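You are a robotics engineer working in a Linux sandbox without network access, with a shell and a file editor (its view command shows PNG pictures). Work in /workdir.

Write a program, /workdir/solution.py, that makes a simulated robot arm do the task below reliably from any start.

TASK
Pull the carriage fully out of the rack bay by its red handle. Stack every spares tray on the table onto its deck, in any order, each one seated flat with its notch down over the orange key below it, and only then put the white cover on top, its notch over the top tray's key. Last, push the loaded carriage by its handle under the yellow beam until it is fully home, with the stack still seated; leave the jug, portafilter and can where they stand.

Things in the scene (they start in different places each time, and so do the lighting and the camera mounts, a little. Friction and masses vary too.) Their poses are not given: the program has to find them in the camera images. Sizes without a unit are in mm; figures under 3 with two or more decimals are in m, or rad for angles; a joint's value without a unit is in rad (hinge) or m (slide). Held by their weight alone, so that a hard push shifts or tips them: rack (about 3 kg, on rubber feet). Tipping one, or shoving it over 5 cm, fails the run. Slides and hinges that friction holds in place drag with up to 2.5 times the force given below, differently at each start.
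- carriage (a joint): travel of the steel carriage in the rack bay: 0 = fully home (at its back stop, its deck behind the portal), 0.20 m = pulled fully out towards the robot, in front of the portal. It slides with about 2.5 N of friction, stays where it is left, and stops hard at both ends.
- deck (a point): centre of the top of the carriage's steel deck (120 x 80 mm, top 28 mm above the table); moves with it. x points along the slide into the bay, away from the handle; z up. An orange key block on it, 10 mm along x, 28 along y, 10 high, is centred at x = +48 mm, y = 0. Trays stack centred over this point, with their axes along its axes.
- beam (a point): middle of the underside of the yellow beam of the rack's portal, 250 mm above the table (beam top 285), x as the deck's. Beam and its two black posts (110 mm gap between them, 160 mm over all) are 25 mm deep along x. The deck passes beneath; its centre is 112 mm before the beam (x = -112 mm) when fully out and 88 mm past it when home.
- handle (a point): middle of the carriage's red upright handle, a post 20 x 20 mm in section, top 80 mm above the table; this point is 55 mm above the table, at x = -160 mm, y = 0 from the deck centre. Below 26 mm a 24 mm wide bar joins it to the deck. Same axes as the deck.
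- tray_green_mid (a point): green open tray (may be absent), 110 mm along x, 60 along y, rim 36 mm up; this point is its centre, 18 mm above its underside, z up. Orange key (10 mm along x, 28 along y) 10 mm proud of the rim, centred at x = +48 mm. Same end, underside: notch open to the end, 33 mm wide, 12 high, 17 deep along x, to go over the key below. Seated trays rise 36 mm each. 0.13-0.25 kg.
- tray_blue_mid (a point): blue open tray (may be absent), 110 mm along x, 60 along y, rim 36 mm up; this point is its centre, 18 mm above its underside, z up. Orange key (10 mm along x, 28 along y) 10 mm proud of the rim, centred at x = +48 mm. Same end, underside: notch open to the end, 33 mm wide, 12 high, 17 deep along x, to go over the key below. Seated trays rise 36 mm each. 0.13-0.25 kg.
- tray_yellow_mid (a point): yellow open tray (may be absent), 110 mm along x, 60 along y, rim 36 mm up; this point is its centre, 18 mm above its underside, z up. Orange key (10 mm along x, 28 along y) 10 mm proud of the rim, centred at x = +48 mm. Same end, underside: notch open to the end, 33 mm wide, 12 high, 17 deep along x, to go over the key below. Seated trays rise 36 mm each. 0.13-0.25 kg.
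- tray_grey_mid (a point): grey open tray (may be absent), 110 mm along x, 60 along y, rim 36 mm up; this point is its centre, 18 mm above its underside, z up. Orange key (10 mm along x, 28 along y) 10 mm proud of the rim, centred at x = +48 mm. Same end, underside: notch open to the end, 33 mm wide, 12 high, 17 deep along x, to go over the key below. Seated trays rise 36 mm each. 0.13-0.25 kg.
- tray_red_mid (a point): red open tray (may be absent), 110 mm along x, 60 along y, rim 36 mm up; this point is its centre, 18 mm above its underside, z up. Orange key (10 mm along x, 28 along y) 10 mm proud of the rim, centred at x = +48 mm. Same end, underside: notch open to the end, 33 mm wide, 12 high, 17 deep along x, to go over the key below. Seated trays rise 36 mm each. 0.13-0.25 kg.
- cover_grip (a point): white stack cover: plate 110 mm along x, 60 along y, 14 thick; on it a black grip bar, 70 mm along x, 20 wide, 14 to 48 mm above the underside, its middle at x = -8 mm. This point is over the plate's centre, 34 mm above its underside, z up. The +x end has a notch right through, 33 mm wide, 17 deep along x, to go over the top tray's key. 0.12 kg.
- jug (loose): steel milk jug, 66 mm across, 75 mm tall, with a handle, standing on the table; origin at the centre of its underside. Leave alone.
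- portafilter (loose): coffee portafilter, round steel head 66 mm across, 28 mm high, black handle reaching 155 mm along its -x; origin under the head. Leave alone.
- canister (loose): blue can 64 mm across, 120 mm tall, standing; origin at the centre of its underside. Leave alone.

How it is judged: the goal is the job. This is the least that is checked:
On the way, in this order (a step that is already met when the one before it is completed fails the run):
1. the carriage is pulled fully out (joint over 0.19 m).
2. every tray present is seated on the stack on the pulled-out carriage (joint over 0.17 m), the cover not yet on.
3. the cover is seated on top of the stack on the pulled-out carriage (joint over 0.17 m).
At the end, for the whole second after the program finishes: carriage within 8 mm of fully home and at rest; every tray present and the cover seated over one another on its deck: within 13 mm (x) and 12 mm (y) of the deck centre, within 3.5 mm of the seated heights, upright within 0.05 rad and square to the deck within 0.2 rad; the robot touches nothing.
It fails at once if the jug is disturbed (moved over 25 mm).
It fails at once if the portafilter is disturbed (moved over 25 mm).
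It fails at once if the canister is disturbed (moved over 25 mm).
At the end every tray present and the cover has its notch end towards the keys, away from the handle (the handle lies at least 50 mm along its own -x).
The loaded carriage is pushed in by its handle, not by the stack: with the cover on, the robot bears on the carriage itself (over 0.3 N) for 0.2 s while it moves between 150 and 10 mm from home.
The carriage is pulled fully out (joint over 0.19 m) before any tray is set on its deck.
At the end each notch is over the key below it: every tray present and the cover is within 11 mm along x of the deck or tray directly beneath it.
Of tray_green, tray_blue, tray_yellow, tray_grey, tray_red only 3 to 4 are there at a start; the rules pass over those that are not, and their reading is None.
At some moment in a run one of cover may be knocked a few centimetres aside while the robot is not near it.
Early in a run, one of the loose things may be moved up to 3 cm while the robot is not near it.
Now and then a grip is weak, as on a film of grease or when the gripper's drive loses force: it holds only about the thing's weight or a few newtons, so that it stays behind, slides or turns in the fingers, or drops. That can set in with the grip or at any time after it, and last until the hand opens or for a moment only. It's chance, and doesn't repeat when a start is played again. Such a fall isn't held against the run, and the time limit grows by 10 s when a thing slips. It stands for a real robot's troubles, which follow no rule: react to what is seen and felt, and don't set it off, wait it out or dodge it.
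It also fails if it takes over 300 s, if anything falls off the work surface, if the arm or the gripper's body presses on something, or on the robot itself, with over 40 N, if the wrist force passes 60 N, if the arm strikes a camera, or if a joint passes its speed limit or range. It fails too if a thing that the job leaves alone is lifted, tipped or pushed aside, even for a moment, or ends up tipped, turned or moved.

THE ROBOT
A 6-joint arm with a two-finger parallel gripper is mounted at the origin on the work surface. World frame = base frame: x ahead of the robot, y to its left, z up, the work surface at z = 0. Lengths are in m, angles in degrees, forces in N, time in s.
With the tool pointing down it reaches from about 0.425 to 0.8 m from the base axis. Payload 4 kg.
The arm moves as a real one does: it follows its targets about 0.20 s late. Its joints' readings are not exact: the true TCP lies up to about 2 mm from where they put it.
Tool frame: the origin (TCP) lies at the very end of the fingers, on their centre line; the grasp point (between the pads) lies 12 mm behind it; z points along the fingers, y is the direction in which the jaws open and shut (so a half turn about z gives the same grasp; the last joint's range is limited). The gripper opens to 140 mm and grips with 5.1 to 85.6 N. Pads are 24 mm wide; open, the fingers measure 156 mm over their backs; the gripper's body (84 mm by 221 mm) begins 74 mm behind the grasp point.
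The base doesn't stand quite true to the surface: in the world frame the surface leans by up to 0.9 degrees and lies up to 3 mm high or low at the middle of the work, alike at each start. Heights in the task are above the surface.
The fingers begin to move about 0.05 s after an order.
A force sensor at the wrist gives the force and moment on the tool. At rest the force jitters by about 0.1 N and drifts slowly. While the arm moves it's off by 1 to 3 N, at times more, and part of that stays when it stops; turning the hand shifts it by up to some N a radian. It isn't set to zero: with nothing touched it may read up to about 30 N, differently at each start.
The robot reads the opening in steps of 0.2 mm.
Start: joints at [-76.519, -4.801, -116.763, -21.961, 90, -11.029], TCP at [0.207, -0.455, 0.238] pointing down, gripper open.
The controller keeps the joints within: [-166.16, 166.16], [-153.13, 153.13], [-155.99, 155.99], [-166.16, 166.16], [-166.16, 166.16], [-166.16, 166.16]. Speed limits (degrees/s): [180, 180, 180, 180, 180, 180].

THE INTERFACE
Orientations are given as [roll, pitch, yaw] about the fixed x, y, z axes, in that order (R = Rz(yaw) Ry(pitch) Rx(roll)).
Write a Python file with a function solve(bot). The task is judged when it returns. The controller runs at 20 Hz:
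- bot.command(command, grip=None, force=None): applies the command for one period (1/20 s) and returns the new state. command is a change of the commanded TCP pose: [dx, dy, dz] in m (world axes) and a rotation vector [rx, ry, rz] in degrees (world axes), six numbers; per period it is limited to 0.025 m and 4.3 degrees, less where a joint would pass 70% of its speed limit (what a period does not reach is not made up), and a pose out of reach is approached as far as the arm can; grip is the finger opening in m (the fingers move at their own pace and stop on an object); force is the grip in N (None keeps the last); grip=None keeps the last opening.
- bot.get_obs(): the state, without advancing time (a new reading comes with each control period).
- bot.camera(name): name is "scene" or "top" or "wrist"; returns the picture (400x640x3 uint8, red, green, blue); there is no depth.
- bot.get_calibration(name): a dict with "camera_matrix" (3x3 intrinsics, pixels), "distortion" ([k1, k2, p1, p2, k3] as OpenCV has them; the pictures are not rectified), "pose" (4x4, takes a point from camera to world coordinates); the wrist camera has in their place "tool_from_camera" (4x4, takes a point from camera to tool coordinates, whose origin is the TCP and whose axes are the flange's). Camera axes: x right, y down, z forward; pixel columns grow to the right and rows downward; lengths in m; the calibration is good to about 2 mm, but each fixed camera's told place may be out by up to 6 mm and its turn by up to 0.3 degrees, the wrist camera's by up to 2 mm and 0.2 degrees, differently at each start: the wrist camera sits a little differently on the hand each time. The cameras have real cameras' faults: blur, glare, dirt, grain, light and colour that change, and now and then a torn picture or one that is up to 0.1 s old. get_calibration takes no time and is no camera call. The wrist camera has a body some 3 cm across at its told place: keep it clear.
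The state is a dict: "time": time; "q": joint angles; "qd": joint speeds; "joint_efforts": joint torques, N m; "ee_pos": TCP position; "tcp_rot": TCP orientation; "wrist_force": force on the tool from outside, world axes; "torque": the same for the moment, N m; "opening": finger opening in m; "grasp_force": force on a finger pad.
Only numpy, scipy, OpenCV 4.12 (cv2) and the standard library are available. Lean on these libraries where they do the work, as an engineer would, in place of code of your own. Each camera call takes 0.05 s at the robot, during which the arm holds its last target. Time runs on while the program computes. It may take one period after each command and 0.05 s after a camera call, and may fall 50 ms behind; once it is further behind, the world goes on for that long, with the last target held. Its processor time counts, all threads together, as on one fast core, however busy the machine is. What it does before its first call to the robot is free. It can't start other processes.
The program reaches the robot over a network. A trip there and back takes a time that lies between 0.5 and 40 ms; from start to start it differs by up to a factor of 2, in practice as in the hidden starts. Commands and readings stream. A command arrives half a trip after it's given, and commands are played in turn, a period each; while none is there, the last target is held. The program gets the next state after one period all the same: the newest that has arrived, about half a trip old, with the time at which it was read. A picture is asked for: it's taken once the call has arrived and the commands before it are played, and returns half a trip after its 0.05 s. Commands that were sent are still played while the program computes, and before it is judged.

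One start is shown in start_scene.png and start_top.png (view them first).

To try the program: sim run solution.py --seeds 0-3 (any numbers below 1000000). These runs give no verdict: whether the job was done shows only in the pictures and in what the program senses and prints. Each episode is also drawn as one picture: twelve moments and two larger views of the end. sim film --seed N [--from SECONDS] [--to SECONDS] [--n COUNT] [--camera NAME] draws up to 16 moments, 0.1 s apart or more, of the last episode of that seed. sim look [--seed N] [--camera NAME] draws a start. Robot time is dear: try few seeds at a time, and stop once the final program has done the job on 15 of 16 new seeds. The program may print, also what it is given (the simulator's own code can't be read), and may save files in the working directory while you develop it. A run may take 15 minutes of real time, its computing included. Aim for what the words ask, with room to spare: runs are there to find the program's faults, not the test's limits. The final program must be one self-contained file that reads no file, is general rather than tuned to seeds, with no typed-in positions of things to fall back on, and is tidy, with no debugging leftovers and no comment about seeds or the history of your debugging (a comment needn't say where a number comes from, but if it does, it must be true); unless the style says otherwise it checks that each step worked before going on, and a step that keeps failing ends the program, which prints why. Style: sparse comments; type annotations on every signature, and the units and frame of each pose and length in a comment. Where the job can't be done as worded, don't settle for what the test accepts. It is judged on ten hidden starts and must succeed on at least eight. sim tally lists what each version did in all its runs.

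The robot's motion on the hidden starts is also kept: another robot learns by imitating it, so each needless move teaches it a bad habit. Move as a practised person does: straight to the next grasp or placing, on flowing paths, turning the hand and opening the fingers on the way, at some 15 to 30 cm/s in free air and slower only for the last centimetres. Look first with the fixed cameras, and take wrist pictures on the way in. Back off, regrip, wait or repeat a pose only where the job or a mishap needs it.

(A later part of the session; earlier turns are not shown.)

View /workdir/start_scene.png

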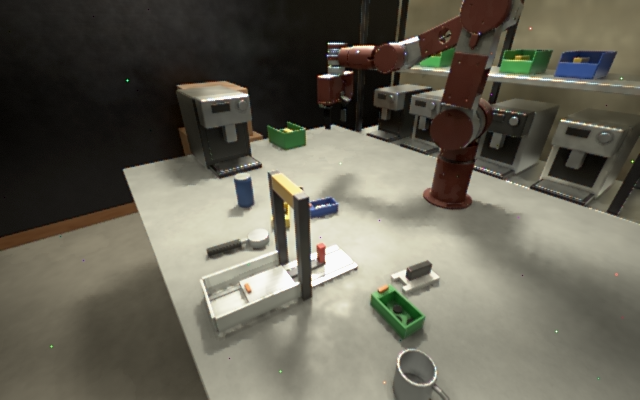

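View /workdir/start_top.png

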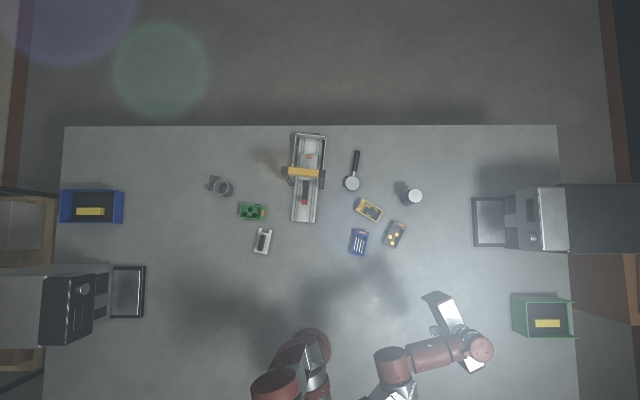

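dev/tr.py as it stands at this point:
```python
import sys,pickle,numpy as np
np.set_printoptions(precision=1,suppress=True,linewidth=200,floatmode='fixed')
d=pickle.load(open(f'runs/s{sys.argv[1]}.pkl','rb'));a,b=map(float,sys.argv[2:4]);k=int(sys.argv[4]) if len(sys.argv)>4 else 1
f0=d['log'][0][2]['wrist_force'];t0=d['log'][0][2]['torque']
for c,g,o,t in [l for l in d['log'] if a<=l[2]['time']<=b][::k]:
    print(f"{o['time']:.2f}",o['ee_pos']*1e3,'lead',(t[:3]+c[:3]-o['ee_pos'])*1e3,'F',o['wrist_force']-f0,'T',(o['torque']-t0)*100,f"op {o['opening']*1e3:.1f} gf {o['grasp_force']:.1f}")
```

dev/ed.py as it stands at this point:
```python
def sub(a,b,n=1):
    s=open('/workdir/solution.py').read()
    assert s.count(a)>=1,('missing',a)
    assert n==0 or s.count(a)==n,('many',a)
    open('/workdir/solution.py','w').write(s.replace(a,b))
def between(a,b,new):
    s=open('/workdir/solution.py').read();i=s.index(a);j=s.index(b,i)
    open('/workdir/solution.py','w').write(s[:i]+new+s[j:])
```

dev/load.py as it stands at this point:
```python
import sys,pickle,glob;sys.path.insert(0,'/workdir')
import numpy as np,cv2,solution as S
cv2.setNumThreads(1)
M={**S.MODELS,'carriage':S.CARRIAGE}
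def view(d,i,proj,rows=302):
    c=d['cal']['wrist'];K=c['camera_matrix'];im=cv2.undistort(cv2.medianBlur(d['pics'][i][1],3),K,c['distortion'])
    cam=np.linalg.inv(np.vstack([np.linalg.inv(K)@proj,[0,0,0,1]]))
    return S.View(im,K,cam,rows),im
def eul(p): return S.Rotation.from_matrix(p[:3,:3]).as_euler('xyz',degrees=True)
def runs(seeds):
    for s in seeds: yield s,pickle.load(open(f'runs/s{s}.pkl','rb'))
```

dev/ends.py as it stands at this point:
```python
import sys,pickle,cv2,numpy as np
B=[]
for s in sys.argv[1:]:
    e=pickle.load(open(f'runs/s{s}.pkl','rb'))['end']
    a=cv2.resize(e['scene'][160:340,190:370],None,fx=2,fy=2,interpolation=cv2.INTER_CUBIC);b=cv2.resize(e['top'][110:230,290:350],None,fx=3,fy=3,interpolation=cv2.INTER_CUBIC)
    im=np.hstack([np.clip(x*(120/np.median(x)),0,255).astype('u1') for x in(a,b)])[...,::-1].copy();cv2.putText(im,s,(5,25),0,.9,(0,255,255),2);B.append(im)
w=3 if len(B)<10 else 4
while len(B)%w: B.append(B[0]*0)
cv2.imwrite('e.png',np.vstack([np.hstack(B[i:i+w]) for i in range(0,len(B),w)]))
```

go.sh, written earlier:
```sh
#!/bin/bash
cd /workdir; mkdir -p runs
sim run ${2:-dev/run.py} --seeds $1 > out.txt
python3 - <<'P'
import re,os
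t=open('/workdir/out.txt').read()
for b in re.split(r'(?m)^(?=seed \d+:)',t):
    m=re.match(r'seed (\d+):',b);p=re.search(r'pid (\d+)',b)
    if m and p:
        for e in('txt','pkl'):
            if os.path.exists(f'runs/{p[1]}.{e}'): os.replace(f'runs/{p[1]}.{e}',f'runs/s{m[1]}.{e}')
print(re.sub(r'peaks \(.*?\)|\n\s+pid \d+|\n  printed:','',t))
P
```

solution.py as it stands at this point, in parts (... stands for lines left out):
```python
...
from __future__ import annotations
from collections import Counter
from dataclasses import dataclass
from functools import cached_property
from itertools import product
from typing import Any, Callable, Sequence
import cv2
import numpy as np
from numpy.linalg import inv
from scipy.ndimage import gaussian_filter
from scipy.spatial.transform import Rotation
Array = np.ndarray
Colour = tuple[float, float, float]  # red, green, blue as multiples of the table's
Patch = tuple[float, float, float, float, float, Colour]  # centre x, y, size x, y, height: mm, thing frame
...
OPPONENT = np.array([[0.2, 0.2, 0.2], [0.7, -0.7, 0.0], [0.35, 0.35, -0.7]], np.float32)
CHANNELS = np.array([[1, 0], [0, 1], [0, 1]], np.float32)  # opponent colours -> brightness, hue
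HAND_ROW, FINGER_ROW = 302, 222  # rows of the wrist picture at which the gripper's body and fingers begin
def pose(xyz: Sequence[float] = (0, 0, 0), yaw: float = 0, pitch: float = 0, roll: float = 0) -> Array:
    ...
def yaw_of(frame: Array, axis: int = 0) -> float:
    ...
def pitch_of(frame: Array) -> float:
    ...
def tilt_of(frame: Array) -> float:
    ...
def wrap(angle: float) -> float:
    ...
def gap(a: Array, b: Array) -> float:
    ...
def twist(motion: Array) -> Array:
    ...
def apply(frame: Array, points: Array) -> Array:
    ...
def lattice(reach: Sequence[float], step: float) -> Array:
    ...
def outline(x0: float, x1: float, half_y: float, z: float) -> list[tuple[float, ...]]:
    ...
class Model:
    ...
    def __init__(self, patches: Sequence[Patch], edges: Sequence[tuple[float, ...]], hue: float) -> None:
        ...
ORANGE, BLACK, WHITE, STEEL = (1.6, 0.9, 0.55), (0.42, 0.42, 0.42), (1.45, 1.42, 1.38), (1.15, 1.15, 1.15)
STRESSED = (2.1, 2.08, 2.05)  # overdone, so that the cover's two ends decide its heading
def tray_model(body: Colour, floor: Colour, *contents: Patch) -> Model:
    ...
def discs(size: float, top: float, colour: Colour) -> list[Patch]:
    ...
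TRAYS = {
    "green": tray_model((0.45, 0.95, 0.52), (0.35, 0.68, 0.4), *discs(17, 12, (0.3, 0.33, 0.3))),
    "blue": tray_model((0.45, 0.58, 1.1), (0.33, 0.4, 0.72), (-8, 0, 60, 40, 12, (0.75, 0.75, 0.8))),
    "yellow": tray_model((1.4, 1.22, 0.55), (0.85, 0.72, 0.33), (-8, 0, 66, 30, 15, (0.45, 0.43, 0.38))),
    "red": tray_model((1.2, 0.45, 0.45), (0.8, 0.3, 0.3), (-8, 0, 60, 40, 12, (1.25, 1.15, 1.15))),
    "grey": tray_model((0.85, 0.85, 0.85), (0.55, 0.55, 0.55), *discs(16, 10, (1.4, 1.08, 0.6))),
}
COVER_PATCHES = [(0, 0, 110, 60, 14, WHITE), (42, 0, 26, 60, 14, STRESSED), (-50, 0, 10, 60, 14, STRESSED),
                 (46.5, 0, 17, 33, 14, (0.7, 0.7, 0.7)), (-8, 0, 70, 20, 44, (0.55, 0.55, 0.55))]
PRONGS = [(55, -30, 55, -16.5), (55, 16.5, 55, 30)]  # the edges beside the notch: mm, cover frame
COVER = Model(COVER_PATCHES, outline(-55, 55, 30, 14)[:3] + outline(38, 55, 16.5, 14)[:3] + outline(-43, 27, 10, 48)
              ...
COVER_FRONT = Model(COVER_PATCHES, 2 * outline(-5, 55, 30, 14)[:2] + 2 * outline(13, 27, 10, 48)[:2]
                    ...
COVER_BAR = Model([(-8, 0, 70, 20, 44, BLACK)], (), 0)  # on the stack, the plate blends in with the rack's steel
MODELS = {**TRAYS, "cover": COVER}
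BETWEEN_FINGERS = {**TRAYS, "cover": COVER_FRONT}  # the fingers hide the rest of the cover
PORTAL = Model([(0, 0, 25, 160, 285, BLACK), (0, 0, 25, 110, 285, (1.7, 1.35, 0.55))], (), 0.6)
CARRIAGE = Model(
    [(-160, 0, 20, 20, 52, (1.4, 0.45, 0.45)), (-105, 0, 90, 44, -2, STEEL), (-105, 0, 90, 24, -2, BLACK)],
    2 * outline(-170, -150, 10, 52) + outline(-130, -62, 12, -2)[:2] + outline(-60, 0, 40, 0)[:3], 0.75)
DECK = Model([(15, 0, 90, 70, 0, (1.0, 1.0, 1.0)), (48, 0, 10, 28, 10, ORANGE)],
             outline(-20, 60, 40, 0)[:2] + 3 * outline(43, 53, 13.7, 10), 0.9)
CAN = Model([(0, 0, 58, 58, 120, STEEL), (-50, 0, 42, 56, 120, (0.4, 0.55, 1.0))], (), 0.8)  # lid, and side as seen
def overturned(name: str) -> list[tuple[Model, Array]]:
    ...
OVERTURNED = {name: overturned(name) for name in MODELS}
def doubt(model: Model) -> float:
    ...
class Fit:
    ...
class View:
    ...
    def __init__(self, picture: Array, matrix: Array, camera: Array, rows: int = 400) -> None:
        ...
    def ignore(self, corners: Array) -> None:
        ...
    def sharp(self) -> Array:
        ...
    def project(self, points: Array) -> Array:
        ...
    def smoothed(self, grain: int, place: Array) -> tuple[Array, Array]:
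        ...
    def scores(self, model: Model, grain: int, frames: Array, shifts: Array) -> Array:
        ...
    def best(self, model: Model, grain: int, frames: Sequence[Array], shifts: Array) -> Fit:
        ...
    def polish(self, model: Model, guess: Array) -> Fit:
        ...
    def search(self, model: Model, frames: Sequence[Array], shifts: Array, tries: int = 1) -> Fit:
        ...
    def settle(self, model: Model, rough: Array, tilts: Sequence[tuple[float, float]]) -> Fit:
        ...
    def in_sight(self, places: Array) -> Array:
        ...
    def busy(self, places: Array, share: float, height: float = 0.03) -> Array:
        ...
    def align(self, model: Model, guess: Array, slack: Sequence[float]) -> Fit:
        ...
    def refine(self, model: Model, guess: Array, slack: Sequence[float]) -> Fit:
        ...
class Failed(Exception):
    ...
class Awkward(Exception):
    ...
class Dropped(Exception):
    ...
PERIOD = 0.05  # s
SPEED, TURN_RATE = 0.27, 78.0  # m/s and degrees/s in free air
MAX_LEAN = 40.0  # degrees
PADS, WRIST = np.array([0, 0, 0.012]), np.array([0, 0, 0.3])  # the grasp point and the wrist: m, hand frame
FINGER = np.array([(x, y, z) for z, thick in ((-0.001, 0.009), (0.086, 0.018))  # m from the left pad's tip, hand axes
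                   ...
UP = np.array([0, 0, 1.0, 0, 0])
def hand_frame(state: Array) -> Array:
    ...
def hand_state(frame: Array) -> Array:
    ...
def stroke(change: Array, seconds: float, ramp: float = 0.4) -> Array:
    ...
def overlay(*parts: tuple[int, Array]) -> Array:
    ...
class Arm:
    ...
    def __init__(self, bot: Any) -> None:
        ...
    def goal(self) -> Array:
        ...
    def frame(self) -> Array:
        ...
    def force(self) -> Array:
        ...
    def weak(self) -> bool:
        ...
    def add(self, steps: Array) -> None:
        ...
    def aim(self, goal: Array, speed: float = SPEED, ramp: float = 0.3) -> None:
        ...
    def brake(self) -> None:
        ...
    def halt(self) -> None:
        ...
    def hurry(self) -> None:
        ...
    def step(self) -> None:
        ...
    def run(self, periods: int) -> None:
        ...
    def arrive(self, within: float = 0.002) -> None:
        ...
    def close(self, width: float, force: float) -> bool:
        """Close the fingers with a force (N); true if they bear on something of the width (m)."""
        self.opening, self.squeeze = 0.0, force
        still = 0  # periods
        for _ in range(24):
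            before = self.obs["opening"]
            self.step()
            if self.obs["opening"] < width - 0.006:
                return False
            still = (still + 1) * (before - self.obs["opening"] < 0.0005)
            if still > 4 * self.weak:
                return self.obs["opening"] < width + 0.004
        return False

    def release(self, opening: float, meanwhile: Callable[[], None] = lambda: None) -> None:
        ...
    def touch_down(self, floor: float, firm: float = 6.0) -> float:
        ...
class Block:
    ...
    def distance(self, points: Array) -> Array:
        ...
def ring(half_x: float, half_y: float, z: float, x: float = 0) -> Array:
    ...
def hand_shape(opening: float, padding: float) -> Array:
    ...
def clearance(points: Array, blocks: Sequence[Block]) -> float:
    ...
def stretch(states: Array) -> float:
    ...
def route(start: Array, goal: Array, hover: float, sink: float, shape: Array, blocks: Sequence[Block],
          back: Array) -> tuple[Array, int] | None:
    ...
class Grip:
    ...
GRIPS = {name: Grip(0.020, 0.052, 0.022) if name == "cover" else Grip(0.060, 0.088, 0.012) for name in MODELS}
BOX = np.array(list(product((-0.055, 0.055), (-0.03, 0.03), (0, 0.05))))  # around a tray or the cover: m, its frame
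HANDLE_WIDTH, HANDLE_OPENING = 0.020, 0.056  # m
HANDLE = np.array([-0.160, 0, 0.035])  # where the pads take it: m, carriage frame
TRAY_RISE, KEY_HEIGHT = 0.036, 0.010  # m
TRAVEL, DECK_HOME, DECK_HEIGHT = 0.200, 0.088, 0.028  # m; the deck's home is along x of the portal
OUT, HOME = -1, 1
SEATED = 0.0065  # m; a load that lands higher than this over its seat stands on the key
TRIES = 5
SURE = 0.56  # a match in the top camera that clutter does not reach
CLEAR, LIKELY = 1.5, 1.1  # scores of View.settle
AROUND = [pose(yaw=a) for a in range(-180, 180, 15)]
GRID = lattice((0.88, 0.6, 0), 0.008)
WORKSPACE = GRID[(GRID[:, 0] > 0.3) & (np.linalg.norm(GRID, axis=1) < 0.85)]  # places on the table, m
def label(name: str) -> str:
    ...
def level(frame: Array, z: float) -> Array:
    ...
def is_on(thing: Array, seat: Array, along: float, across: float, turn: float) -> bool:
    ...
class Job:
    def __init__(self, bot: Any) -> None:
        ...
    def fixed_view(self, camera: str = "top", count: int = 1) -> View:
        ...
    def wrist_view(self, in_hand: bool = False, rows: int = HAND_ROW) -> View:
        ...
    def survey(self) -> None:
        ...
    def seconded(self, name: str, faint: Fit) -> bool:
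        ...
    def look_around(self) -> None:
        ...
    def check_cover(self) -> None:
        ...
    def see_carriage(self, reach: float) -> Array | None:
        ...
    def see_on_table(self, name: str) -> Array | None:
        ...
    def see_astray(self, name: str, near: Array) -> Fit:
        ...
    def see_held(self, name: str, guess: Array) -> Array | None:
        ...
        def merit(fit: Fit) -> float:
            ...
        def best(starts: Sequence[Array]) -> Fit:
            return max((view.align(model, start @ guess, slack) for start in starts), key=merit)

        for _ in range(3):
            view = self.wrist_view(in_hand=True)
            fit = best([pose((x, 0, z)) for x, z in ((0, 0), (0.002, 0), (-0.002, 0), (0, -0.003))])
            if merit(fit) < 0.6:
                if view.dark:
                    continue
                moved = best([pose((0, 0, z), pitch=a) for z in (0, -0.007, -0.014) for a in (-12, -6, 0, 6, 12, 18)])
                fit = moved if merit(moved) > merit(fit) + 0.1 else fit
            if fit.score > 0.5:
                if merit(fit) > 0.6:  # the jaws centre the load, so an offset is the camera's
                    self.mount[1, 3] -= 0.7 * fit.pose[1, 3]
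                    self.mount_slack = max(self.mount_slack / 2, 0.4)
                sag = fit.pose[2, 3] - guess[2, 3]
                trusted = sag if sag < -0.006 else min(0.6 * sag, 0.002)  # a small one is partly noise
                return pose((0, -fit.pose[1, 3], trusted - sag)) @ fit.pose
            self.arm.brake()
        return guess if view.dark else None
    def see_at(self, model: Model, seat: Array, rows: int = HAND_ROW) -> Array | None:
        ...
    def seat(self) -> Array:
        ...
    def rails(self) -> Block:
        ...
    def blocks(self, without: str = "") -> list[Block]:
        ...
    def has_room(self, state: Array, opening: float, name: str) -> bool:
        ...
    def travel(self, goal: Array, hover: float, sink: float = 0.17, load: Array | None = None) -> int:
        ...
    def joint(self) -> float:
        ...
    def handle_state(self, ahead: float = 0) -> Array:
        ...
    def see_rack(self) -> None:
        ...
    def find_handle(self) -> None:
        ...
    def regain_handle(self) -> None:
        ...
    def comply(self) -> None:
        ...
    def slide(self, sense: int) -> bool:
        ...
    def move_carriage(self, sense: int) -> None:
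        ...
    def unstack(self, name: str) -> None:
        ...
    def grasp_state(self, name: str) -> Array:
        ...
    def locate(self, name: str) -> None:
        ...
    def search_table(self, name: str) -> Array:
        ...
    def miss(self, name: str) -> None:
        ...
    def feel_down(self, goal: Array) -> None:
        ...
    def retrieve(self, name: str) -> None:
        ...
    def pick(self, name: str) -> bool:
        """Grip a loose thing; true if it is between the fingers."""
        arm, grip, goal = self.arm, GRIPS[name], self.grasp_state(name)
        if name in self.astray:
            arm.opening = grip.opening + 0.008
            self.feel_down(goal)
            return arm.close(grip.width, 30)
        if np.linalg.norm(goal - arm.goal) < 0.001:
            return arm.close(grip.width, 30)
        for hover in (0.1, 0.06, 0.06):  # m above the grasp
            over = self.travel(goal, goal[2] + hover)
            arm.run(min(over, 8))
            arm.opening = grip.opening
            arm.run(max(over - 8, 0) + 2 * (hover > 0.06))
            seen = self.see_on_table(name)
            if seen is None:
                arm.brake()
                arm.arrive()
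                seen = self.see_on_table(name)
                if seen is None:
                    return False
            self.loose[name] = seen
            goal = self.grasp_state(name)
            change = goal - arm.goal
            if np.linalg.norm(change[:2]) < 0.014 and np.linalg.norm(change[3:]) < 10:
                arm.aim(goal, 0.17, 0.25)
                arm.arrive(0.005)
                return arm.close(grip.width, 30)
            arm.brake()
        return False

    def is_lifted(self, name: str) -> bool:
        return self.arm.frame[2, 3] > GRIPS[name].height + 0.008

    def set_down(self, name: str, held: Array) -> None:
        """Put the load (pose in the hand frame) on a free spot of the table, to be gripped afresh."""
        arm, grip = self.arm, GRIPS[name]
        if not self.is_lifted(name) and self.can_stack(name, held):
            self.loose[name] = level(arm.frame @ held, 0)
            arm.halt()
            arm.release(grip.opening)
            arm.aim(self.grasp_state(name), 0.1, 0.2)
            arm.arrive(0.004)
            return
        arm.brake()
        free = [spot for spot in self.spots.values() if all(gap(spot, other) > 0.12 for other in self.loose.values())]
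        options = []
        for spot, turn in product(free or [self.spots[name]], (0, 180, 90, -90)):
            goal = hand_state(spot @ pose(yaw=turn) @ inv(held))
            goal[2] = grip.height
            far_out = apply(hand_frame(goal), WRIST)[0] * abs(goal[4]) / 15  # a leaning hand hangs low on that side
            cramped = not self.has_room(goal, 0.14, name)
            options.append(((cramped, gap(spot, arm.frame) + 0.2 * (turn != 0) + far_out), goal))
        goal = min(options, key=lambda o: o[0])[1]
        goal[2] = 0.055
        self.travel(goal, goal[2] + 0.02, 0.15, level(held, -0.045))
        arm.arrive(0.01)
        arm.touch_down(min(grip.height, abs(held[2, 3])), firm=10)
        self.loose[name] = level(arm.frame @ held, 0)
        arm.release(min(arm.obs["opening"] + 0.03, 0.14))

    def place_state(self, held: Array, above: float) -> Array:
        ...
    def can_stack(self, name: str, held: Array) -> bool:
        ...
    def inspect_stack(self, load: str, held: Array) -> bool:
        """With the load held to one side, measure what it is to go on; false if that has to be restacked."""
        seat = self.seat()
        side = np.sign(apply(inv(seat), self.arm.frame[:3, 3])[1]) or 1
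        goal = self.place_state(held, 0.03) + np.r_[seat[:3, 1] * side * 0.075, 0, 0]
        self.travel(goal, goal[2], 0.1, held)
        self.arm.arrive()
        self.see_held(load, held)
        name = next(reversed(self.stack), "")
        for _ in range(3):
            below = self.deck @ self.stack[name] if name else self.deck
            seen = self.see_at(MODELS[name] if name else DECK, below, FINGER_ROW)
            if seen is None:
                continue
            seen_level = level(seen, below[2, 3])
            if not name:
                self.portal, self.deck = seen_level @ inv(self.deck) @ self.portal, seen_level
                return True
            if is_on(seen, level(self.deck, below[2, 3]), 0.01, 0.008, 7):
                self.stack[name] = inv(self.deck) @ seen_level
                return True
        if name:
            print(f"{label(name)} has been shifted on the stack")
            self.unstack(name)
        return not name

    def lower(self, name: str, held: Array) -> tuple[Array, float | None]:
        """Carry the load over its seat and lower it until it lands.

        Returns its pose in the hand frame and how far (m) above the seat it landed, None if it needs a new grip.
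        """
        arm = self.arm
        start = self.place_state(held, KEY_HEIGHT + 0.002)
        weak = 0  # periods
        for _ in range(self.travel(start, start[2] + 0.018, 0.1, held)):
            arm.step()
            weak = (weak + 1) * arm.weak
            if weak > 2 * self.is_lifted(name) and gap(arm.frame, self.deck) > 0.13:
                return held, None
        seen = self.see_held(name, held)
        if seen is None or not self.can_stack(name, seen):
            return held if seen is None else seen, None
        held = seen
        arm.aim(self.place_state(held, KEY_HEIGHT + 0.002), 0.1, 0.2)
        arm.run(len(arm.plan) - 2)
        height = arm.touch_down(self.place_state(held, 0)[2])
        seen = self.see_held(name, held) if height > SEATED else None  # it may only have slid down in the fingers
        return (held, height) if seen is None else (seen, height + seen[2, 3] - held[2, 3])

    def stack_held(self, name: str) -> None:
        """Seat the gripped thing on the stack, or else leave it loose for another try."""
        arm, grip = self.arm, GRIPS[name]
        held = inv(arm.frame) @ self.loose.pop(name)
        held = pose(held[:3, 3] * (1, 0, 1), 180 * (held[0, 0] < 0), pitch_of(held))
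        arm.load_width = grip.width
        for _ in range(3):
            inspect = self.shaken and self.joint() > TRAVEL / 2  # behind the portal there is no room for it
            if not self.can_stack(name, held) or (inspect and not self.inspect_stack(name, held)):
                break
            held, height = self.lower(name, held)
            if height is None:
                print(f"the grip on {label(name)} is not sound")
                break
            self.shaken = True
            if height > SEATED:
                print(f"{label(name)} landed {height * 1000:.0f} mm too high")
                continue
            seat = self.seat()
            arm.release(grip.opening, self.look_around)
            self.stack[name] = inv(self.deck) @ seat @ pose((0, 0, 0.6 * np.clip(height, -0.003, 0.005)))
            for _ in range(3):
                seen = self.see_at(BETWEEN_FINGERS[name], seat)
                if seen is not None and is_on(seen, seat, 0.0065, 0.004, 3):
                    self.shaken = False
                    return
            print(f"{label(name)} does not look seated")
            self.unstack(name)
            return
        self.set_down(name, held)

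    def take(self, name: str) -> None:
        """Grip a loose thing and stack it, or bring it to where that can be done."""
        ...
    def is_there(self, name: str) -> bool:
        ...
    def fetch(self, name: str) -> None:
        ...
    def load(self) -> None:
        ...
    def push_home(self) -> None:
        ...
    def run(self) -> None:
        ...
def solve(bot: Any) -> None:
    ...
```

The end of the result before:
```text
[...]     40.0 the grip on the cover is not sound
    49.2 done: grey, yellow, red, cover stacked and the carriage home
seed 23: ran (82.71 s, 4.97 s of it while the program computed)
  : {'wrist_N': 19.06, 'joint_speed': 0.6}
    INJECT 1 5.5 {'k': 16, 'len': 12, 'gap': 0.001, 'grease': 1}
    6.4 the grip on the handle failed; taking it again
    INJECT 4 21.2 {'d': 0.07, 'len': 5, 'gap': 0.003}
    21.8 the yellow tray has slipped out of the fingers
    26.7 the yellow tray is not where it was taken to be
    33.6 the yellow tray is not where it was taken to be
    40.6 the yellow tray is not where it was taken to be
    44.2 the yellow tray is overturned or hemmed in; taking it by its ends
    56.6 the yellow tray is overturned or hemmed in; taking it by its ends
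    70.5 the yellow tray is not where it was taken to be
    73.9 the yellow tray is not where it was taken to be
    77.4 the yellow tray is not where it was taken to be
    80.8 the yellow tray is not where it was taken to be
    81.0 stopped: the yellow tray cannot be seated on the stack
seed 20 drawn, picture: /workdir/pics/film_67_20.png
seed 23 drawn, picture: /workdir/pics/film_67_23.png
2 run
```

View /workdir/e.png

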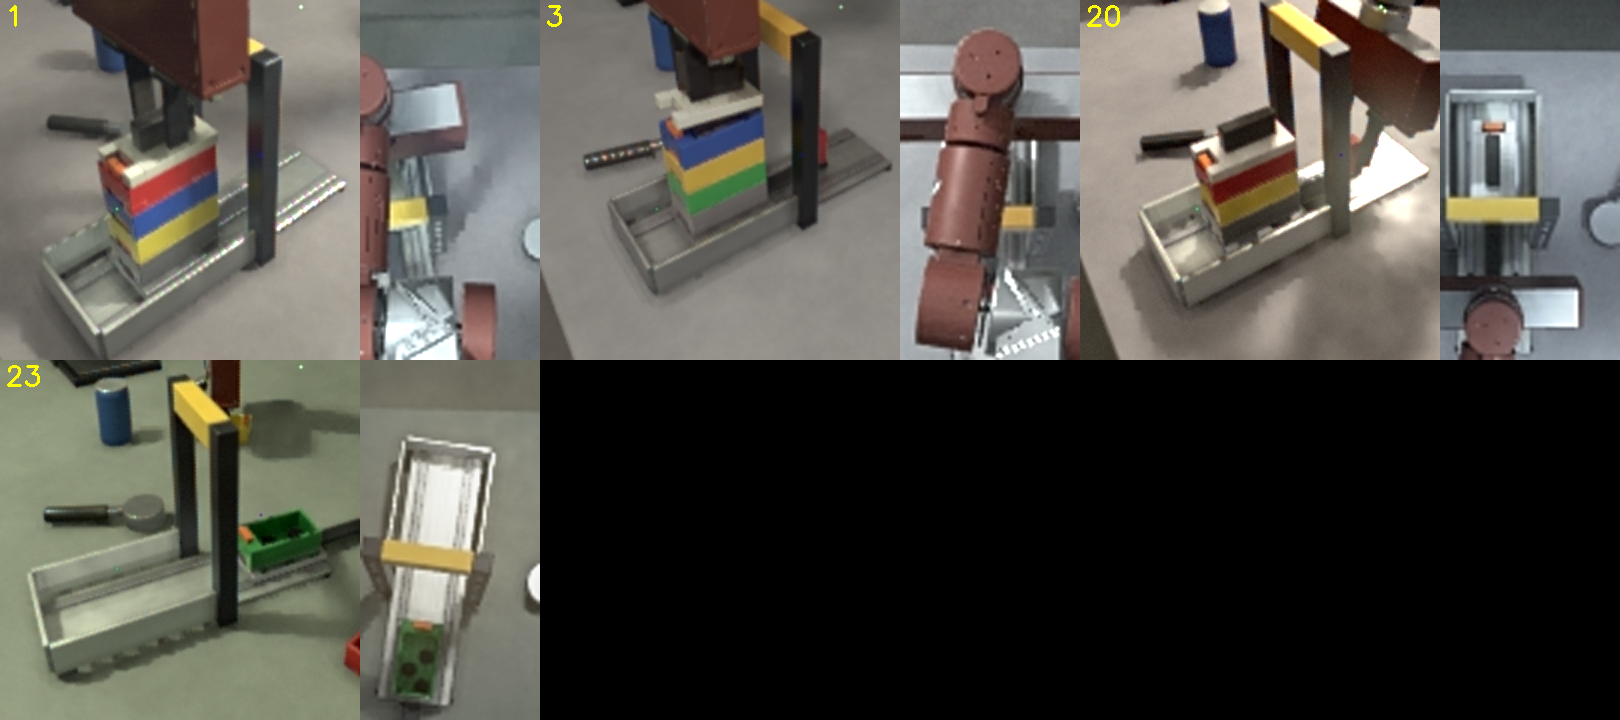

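```bash
cd /workdir && grep -v "search \[\|refine \[\|settle \[\|travel\|fetch\|take \[\|look_around" runs/s23.txt | awk '$1>21' | cut -c1-150;  grep -v "search \[\|refine \[\|settle \[\|travel\|fetch\|take \[\|look_around" runs/s3.txt | awk '$1>45' | cut -c1-190; python3 dev/tr.py 23 25.6 26.8 2; python3 dev/tr.py 23 69.6 70.6 2; cp runs/s23.pkl keep/c23.pkl; cp runs/s23.txt keep/c23.txt; python3 dev/t_ast.py keep/c23
```

View /workdir/m.png

```text
 21.52 see_held ['yellow'] -> (-1.2 0.0 -20.8 | r0.0 p10.8 y0.01)
 21.82 PRINT the yellow tray has slipped out of the fingers
 23.27 see_astray ['yellow'] -> [1.61] (599.5 -6.3 67.1 | r14.6 p-0.8 y-2.76)
 23.27 locate ['yellow'] -> None
 26.35 feel_down [] -> None
 26.70 pick ['yellow'] -> False
 26.70 PRINT the yellow tray is not where it was taken to be
 28.30 search_table ['yellow'] -> (599.2 -13.8 64.4 | r0.0 p0.0 y-1.40)
 28.30 miss ['yellow'] -> None
 30.11 see_astray ['yellow'] -> [1.53] (599.8 -8.7 66.4 | r14.4 p-1.8 y-2.45)
 30.11 locate ['yellow'] -> None
 33.23 feel_down [] -> None
 33.58 pick ['yellow'] -> False
 33.58 PRINT the yellow tray is not where it was taken to be
 35.17 search_table ['yellow'] -> (599.2 -16.8 64.4 | r0.0 p0.0 y-2.70)
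 35.17 miss ['yellow'] -> None
 36.88 see_astray ['yellow'] -> [1.54] (600.2 -8.8 71.0 | r19.8 p-1.5 y-1.83)
 36.88 locate ['yellow'] -> None
 40.28 feel_down [] -> None
 40.63 pick ['yellow'] -> False
 40.63 PRINT the yellow tray is not where it was taken to be
 42.23 search_table ['yellow'] -> (586.0 -92.0 0.0 | r0.0 p0.0 y-6.70)
 42.23 miss ['yellow'] -> None
 44.24 see_astray ['yellow'] -> [1.71] (590.8 -95.9 45.8 | r-178.8 p-3.3 y-6.19)
 44.24 locate ['yellow'] -> None
 44.24 PRINT the yellow tray is overturned or hemmed in; taking it by its ends
 50.18 feel_down [] -> None
 55.23 set_down ['yellow'] -> None
 55.23 retrieve ['yellow'] -> None
 56.63 see_astray ['yellow'] -> [1.64] (467.1 -384.1 34.7 | r91.9 p2.2 y141.76)
 56.63 locate ['yellow'] -> None
 56.63 PRINT the yellow tray is overturned or hemmed in; taking it by its ends
 60.17 feel_down [] -> None
 63.92 set_down ['yellow'] -> None
 63.92 retrieve ['yellow'] -> None
 65.22 see_astray ['yellow'] -> [1.51] (478.5 -362.9 3.3 | r2.1 p-3.1 y139.52)
 65.22 locate ['yellow'] -> None
 69.33 see_on_table ['yellow'] -> (480.2 -362.5 0.0 | r0.0 p0.0 y138.88)
 70.47 pick ['yellow'] -> False
 70.47 PRINT the yellow tray is not where it was taken to be
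 70.67 miss ['yellow'] -> None
 71.88 see_astray ['yellow'] -> [1.69] (479.8 -361.2 4.8 | r-0.6 p-2.3 y140.15)
 71.88 locate ['yellow'] -> None
 72.79 see_on_table ['yellow'] -> (479.6 -362.0 0.0 | r0.0 p0.0 y140.33)
 73.94 pick ['yellow'] -> False
 73.94 PRINT the yellow tray is not where it was taken to be
 74.14 miss ['yellow'] -> None
 75.34 see_astray ['yellow'] -> [1.69] (480.1 -361.4 4.9 | r-0.6 p-2.2 y140.22)
 75.34 locate ['yellow'] -> None
 76.25 see_on_table ['yellow'] -> (480.8 -362.4 0.0 | r0.0 p0.0 y140.38)
 77.39 pick ['yellow'] -> False
 77.39 PRINT the yellow tray is not where it was taken to be
 77.59 miss ['yellow'] -> None
 78.79 see_astray ['yellow'] -> [1.74] (480.6 -362.2 3.6 | r0.8 p-1.3 y140.25)
 78.79 locate ['yellow'] -> None
 79.70 see_on_table ['yellow'] -> (481.2 -362.2 0.0 | r0.0 p0.0 y140.54)
 80.85 pick ['yellow'] -> False
 80.85 PRINT the yellow tray is not where it was taken to be
 81.05 miss ['yellow'] -> None
 81.05 PRINT stopped: the yellow tray cannot be seated on the stack
 45.64 move_carriage ['1'] -> None
 45.64 push_home [] -> None
 45.64 PRINT the cover does not look seated any more
 45.64 unstack ['cover'] -> None
 45.64 check_cover [] -> None
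 47.88 see_astray ['cover'] -> [1.34] (735.1 -14.0 174.0 | r0.0 p-1.2 y4.73)
 49.87 see_astray ['cover'] -> [1.28] (732.5 -14.4 172.5 | r-0.3 p0.4 y4.40)
 49.87 locate ['cover'] -> None
 53.74 feel_down [] -> None
 54.09 pick ['cover'] -> True
 55.02 see_held ['cover'] -> None
 55.02 lower ['cover'] -> (-20.7 -0.0 -20.5 | r0.0 p-0.0 y0.00), None seat (775.8 -9.4 172.9 | r0.0 p0.0 y1.49) hand (796.2 -8.9 217.5 | r-0.0 p0.1 y1.53)
 55.02 PRINT the grip on the cover is not sound
 55.02 PRINT stopped: there is no clear way for the hand
25.60 [599.7 -12.5  89.1] lead [-0.7  0.2 -6.1] F [-0.8  0.7 -0.4] T [-1.3 -4.6  9.9] op 96.0 gf 0.0
25.70 [599.6 -12.4  86.0] lead [-0.6  0.1 -4.3] F [-0.9  0.8  0.1] T [-1.3 -4.3 10.5] op 96.0 gf 0.0
25.80 [599.7 -12.3  84.2] lead [-0.7  0.0 -3.6] F [-0.9  0.6 -0.1] T [-0.6 -4.6 10.2] op 96.0 gf 0.0
25.90 [599.8 -12.3  82.9] lead [-0.8  0.0 -3.5] F [-0.6  0.8 -0.2] T [-0.3 -4.2 10.0] op 96.0 gf 0.0
26.00 [599.8 -12.3  81.6] lead [-0.8 -0.0 -3.4] F [-0.7  0.4 -0.1] T [-0.6 -4.5  9.9] op 96.0 gf 0.0
26.10 [599.8 -12.3  80.3] lead [-0.8 -0.0 -3.3] F [-0.8  0.3 -0.0] T [-0.7 -5.0 10.4] op 96.0 gf 0.0
26.20 [599.8 -12.3  79.0] lead [-0.8 -0.0 -3.3] F [-0.8  0.7  0.0] T [-0.6 -4.8 10.5] op 96.0 gf 0.0
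26.30 [599.8 -12.3  77.8] lead [-0.7 -0.0 -3.2] F [-0.7  0.6  0.2] T [-0.7 -4.2  9.5] op 96.0 gf 0.0
26.40 [599.8 -12.3  76.6] lead [ 0.0 -0.0  0.6] F [-0.6  0.5  0.1] T [-0.5 -4.4 10.1] op 96.0 gf 0.0
26.50 [599.5 -12.2  75.4] lead [ 0.2 -0.0  1.8] F [-0.8  0.6 -0.2] T [ 0.3 -4.8 10.9] op 89.9 gf 0.0
26.60 [599.7 -12.0  75.7] lead [ 0.1 -0.2  1.5] F [-1.5 -0.7  0.4] T [21.1  8.0 12.7] op 70.1 gf 1.5
26.70 [599.5 -12.0  75.8] lead [ 0.3 -0.2  1.3] F [-0.6  0.6 -1.4] T [-1.9 -4.7  9.1] op 66.2 gf 28.3
26.80 [599.7 -12.0  76.4] lead [ 0.0 -0.2  0.8] F [-0.8  0.6 -1.9] T [-1.2 -1.9  9.8] op 66.6 gf 7.6
69.62 [ 479.5 -362.9   89.4] lead [  0.6   0.4 -33.0] F [-1.5 -1.1  0.7] T [  13.1   -8.0 -110.0] op 87.9 gf 0.0
69.72 [ 480.6 -363.8   77.4] lead [ -0.3   1.3 -37.2] F [-1.0 -1.1  1.2] T [   9.4   -6.5 -111.0] op 87.9 gf 0.0
69.83 [ 480.9 -363.1   61.7] lead [ -0.7   0.6 -36.4] F [-1.6 -0.5 -0.1] T [  12.9   -6.5 -110.7] op 87.9 gf 0.0
69.92 [ 481.2 -363.1   45.9] lead [ -1.0   0.6 -30.5] F [-1.6 -1.5  0.2] T [  11.3   -7.3 -111.0] op 87.9 gf 0.0
70.03 [ 480.8 -362.6   30.8] lead [ -0.5   0.1 -18.6] F [-1.7 -1.8 -0.6] T [  10.0   -7.4 -110.3] op 87.9 gf 0.0
70.12 [ 479.9 -361.7   19.4] lead [ 0.3 -0.8 -7.4] F [-1.5 -0.4 -1.1] T [  12.9   -5.2 -111.0] op 87.9 gf 0.0
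70.22 [ 480.4 -362.0   14.8] lead [-0.1 -0.5 -2.8] F [-1.5 -1.2 -0.5] T [  12.0   -7.0 -110.7] op 87.9 gf 0.0
70.33 [ 481.1 -362.7   14.0] lead [-0.9  0.2 -2.0] F [-1.2 -1.3  0.0] T [  11.7   -7.4 -110.9] op 81.8 gf 0.0
70.42 [ 481.2 -362.9   13.6] lead [-1.0  0.4 -1.6] F [-2.0 -0.6  1.4] T [  15.6    7.0 -108.4] op 64.3 gf 27.7
70.53 [ 481.4 -363.0   13.6] lead [-1.2  0.5 -1.6] F [-2.3 -0.4  2.6] T [  31.8   17.8 -110.4] op 64.3 gf 27.6
c23 14 yellow 1.61 [599.  -6.  67.] [15. -1. -3.] 0.5s
c23 18 yellow 1.53 [600.  -9.  66.] [14. -2. -2.] 0.4s
c23 22 yellow 1.56 [600.  -9.  70.] [19. -1. -2.] 0.7s
c23 26 yellow 1.71 [591. -96.  46.] [-179.   -3.   -6.] 1.0s
c23 27 yellow 1.64 [ 467. -384.   35.] [ 92.   2. 142.] 0.6s
c23 28 yellow 1.51 [ 478. -363.    3.] [  2.  -3. 140.] 0.1s
c23 30 yellow 1.69 [ 480. -361.    5.] [ -1.  -2. 140.] 0.1s
c23 32 yellow 1.69 [ 480. -361.    5.] [ -1.  -2. 140.] 0.1s
c23 34 yellow 1.74 [ 481. -362.    4.] [  1.  -1. 140.] 0.1s
```

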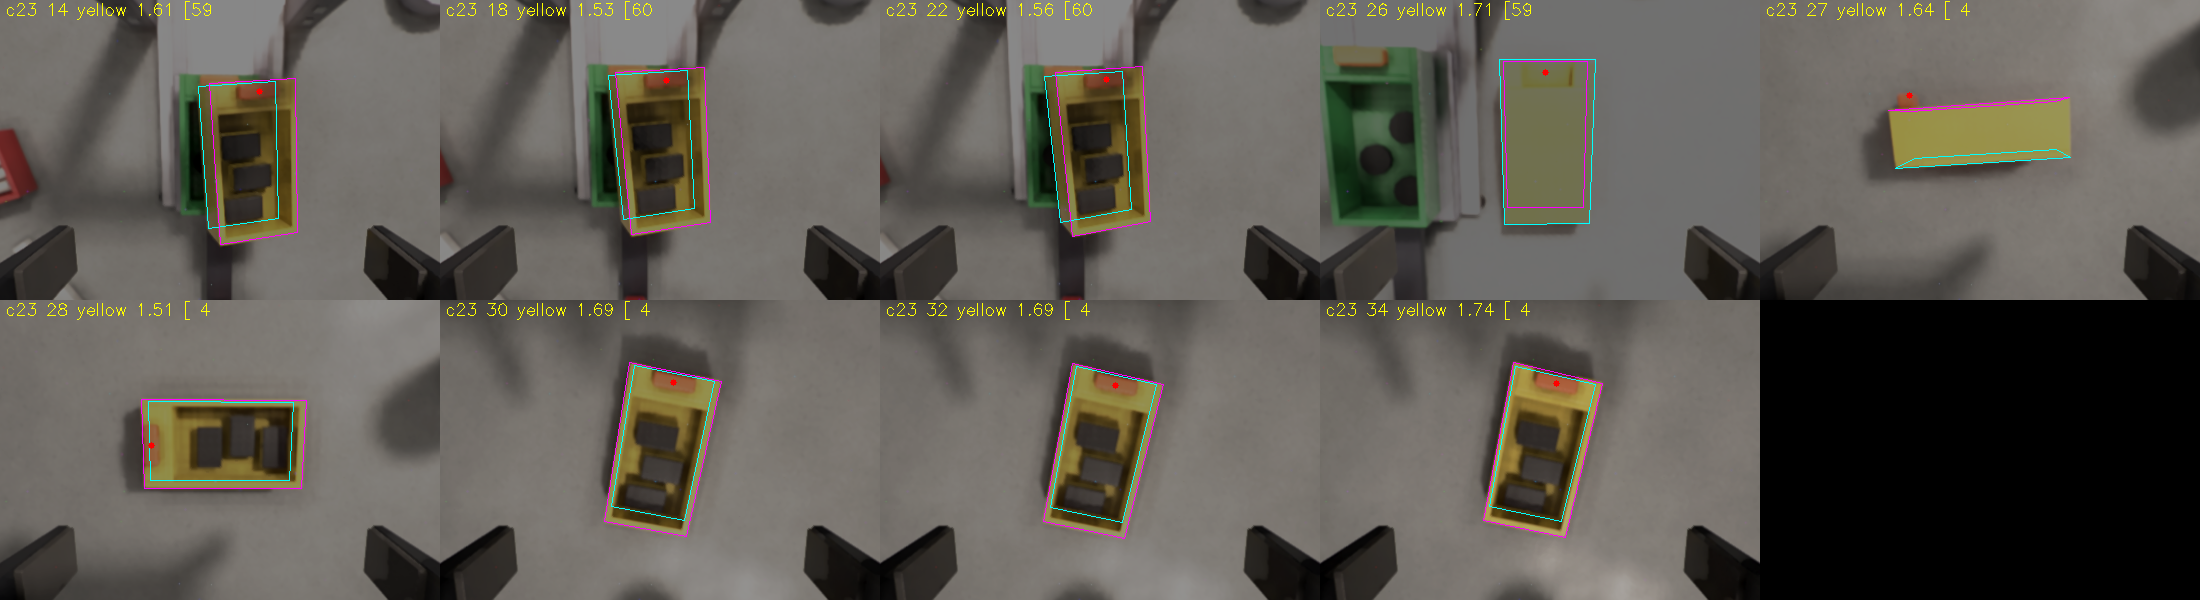

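```bash
cd /workdir && cat > dev/e21.py <<'E'
import sys,re;sys.path.insert(0,'dev')
from ed import *
sub('''return self.obs["opening"] < width + 0.004''','''return self.obs["opening"] < 1.25 * width''')
between('    def set_down(','''        arm.brake()
        free =''','''    def loosen(self, name: str, held: Array) -> None:
        """Let go of a load (pose in the hand frame) that has not left the table, ready to grip it again."""
        arm = self.arm
        self.loose[name] = level(arm.frame @ held, 0)
        arm.halt()
        arm.release(GRIPS[name].opening)
        arm.aim(self.grasp_state(name), 0.1, 0.2)
        arm.arrive(0.004)

    def set_down(self, name: str, held: Array) -> None:
        """Put the load (pose in the hand frame) on a free spot of the table, to be gripped afresh."""
        arm, grip = self.arm, GRIPS[name]
''')
sub('''            goal = hand_state(spot @ pose(yaw=turn) @ inv(held))
''','''            placed = spot @ pose(yaw=turn)
            goal = hand_state(placed @ inv(held))
''')
sub('''            cramped = not self.has_room(goal, 0.14, name)
            options.append(((cramped, gap''','''            cramped = not self.has_room(goal, 0.14, name)
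            unhandy = abs(wrap(hand_state(placed)[3] - yaw_of(placed))) > 1  # beyond the last joint's range
            options.append(((cramped, unhandy, gap''')
sub('''        held = pose(held[:3, 3] * (1, 0, 1), 180 * (held[0, 0] < 0), pitch_of(held))
        arm.load_width = grip.width
''','''        arm.load_width = grip.width
        if arm.obs["opening"] > grip.width + 0.001:
            print(f"{label(name)} sits askew in the fingers")
            self.set_down(name, held)
            return
        held = pose(held[:3, 3] * (1, 0, 1), 180 * (held[0, 0] < 0), pitch_of(held))
''')
sub('''            self.unstack(name)
            return
        self.set_down(name, held)
''','''            self.unstack(name)
            return
        if self.is_lifted(name) or not self.can_stack(name, held):
            self.set_down(name, held)
        else:
            self.loosen(name, held)
''')
sub('''        weak = 0  # periods
''','''        weak, steady = 0, True  # periods for which the grip has been weak; whether it never was
''')
sub('''            weak = (weak + 1) * arm.weak
''','''            weak, steady = (weak + 1) * arm.weak, steady and not arm.weak
''')
sub('''        seen = self.see_held(name, held)
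        if seen is None or not self.can_stack(name, seen):
            return held if seen is None else seen, None
        held = seen
''','''        seen = self.see_held(name, held)
        held = held if seen is None else seen
        if (seen is None and not steady) or not self.can_stack(name, held):
            return held, None
''')
E
python3 dev/e21.py && python3 -c "import solution" && awk 'length>120{print FNR": "length}' solution.py; python3 - <<'E'
import sys;sys.path.insert(0,'dev')
from load import *
d=pickle.load(open('keep/b23.pkl','rb'));print([round(l[2]['grasp_force']) for l in d['log'] if 39.7<l[2]['time']<41.8])
o=[]
for s,d in runs([30,31,32,33,3,1,8,11,4,6,9,20,22]):
    L=d['log'];o+=[round(b[2]['opening']*1e3,1) for a,b,c in zip(L,L[1:],L[2:]) if b[1]==0 and a[2]['grasp_force']>20 and b[2]['grasp_force']>20 and np.linalg.norm(b[0][:3])<.003 and b[2]['ee_pos'][2]<.03]
import collections;print(collections.Counter(o))
E
dev/go.sh 23 dev/inject.py && echo '{"retreat":1}' > dev/cfg.json && dev/go.sh 3 dev/inject.py && python3 dev/ends.py 23 3
```

View /workdir/e.png

```text
[30, 30, 30, 30, 30, 30, 30, 30, 30, 30, 30, 30, 30, 30, 30, 30, 30, 30, 30, 30, 30, 30, 30, 30, 30, 30, 30, 30, 30, 30, 30, 30, 30, 30, 30, 30, 30, 30, 30, 30]
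Counter({59.9: 130, 20.0: 45, 109.8: 12, 111.7: 6, 60.1: 3, 111.6: 1})
seed 23: ran (73.35 s, 4.25 s of it while the program computed)
  : {'wrist_N': 30.24, 'joint_speed': 0.69}
    INJECT 1 5.5 {'k': 16, 'len': 12, 'gap': 0.001, 'grease': 1}
    6.4 the grip on the handle failed; taking it again
    20.0 the grip on the yellow tray is not sound
    INJECT 7 33.9 {'d': 0.12, 'len': 5, 'gap': 0.003}
    34.5 the cover has slipped out of the fingers
    44.2 the cover is overturned or hemmed in; taking it by its ends
    71.5 done: green, yellow, red, cover stacked and the carriage home
seed 23 drawn, picture: /workdir/pics/film_68_23.png
1 run

seed 3: ran (61.83 s, 2.92 s of it while the program computed)
  : {'wrist_N': 30.18, 'joint_speed': 0.61}
    45.7 the cover does not look seated any more
    53.1 the cover is not where it was taken to be
    60.3 stopped: the arm does not reach its target
seed 3 drawn, picture: /workdir/pics/film_69_3.png
1 run
```

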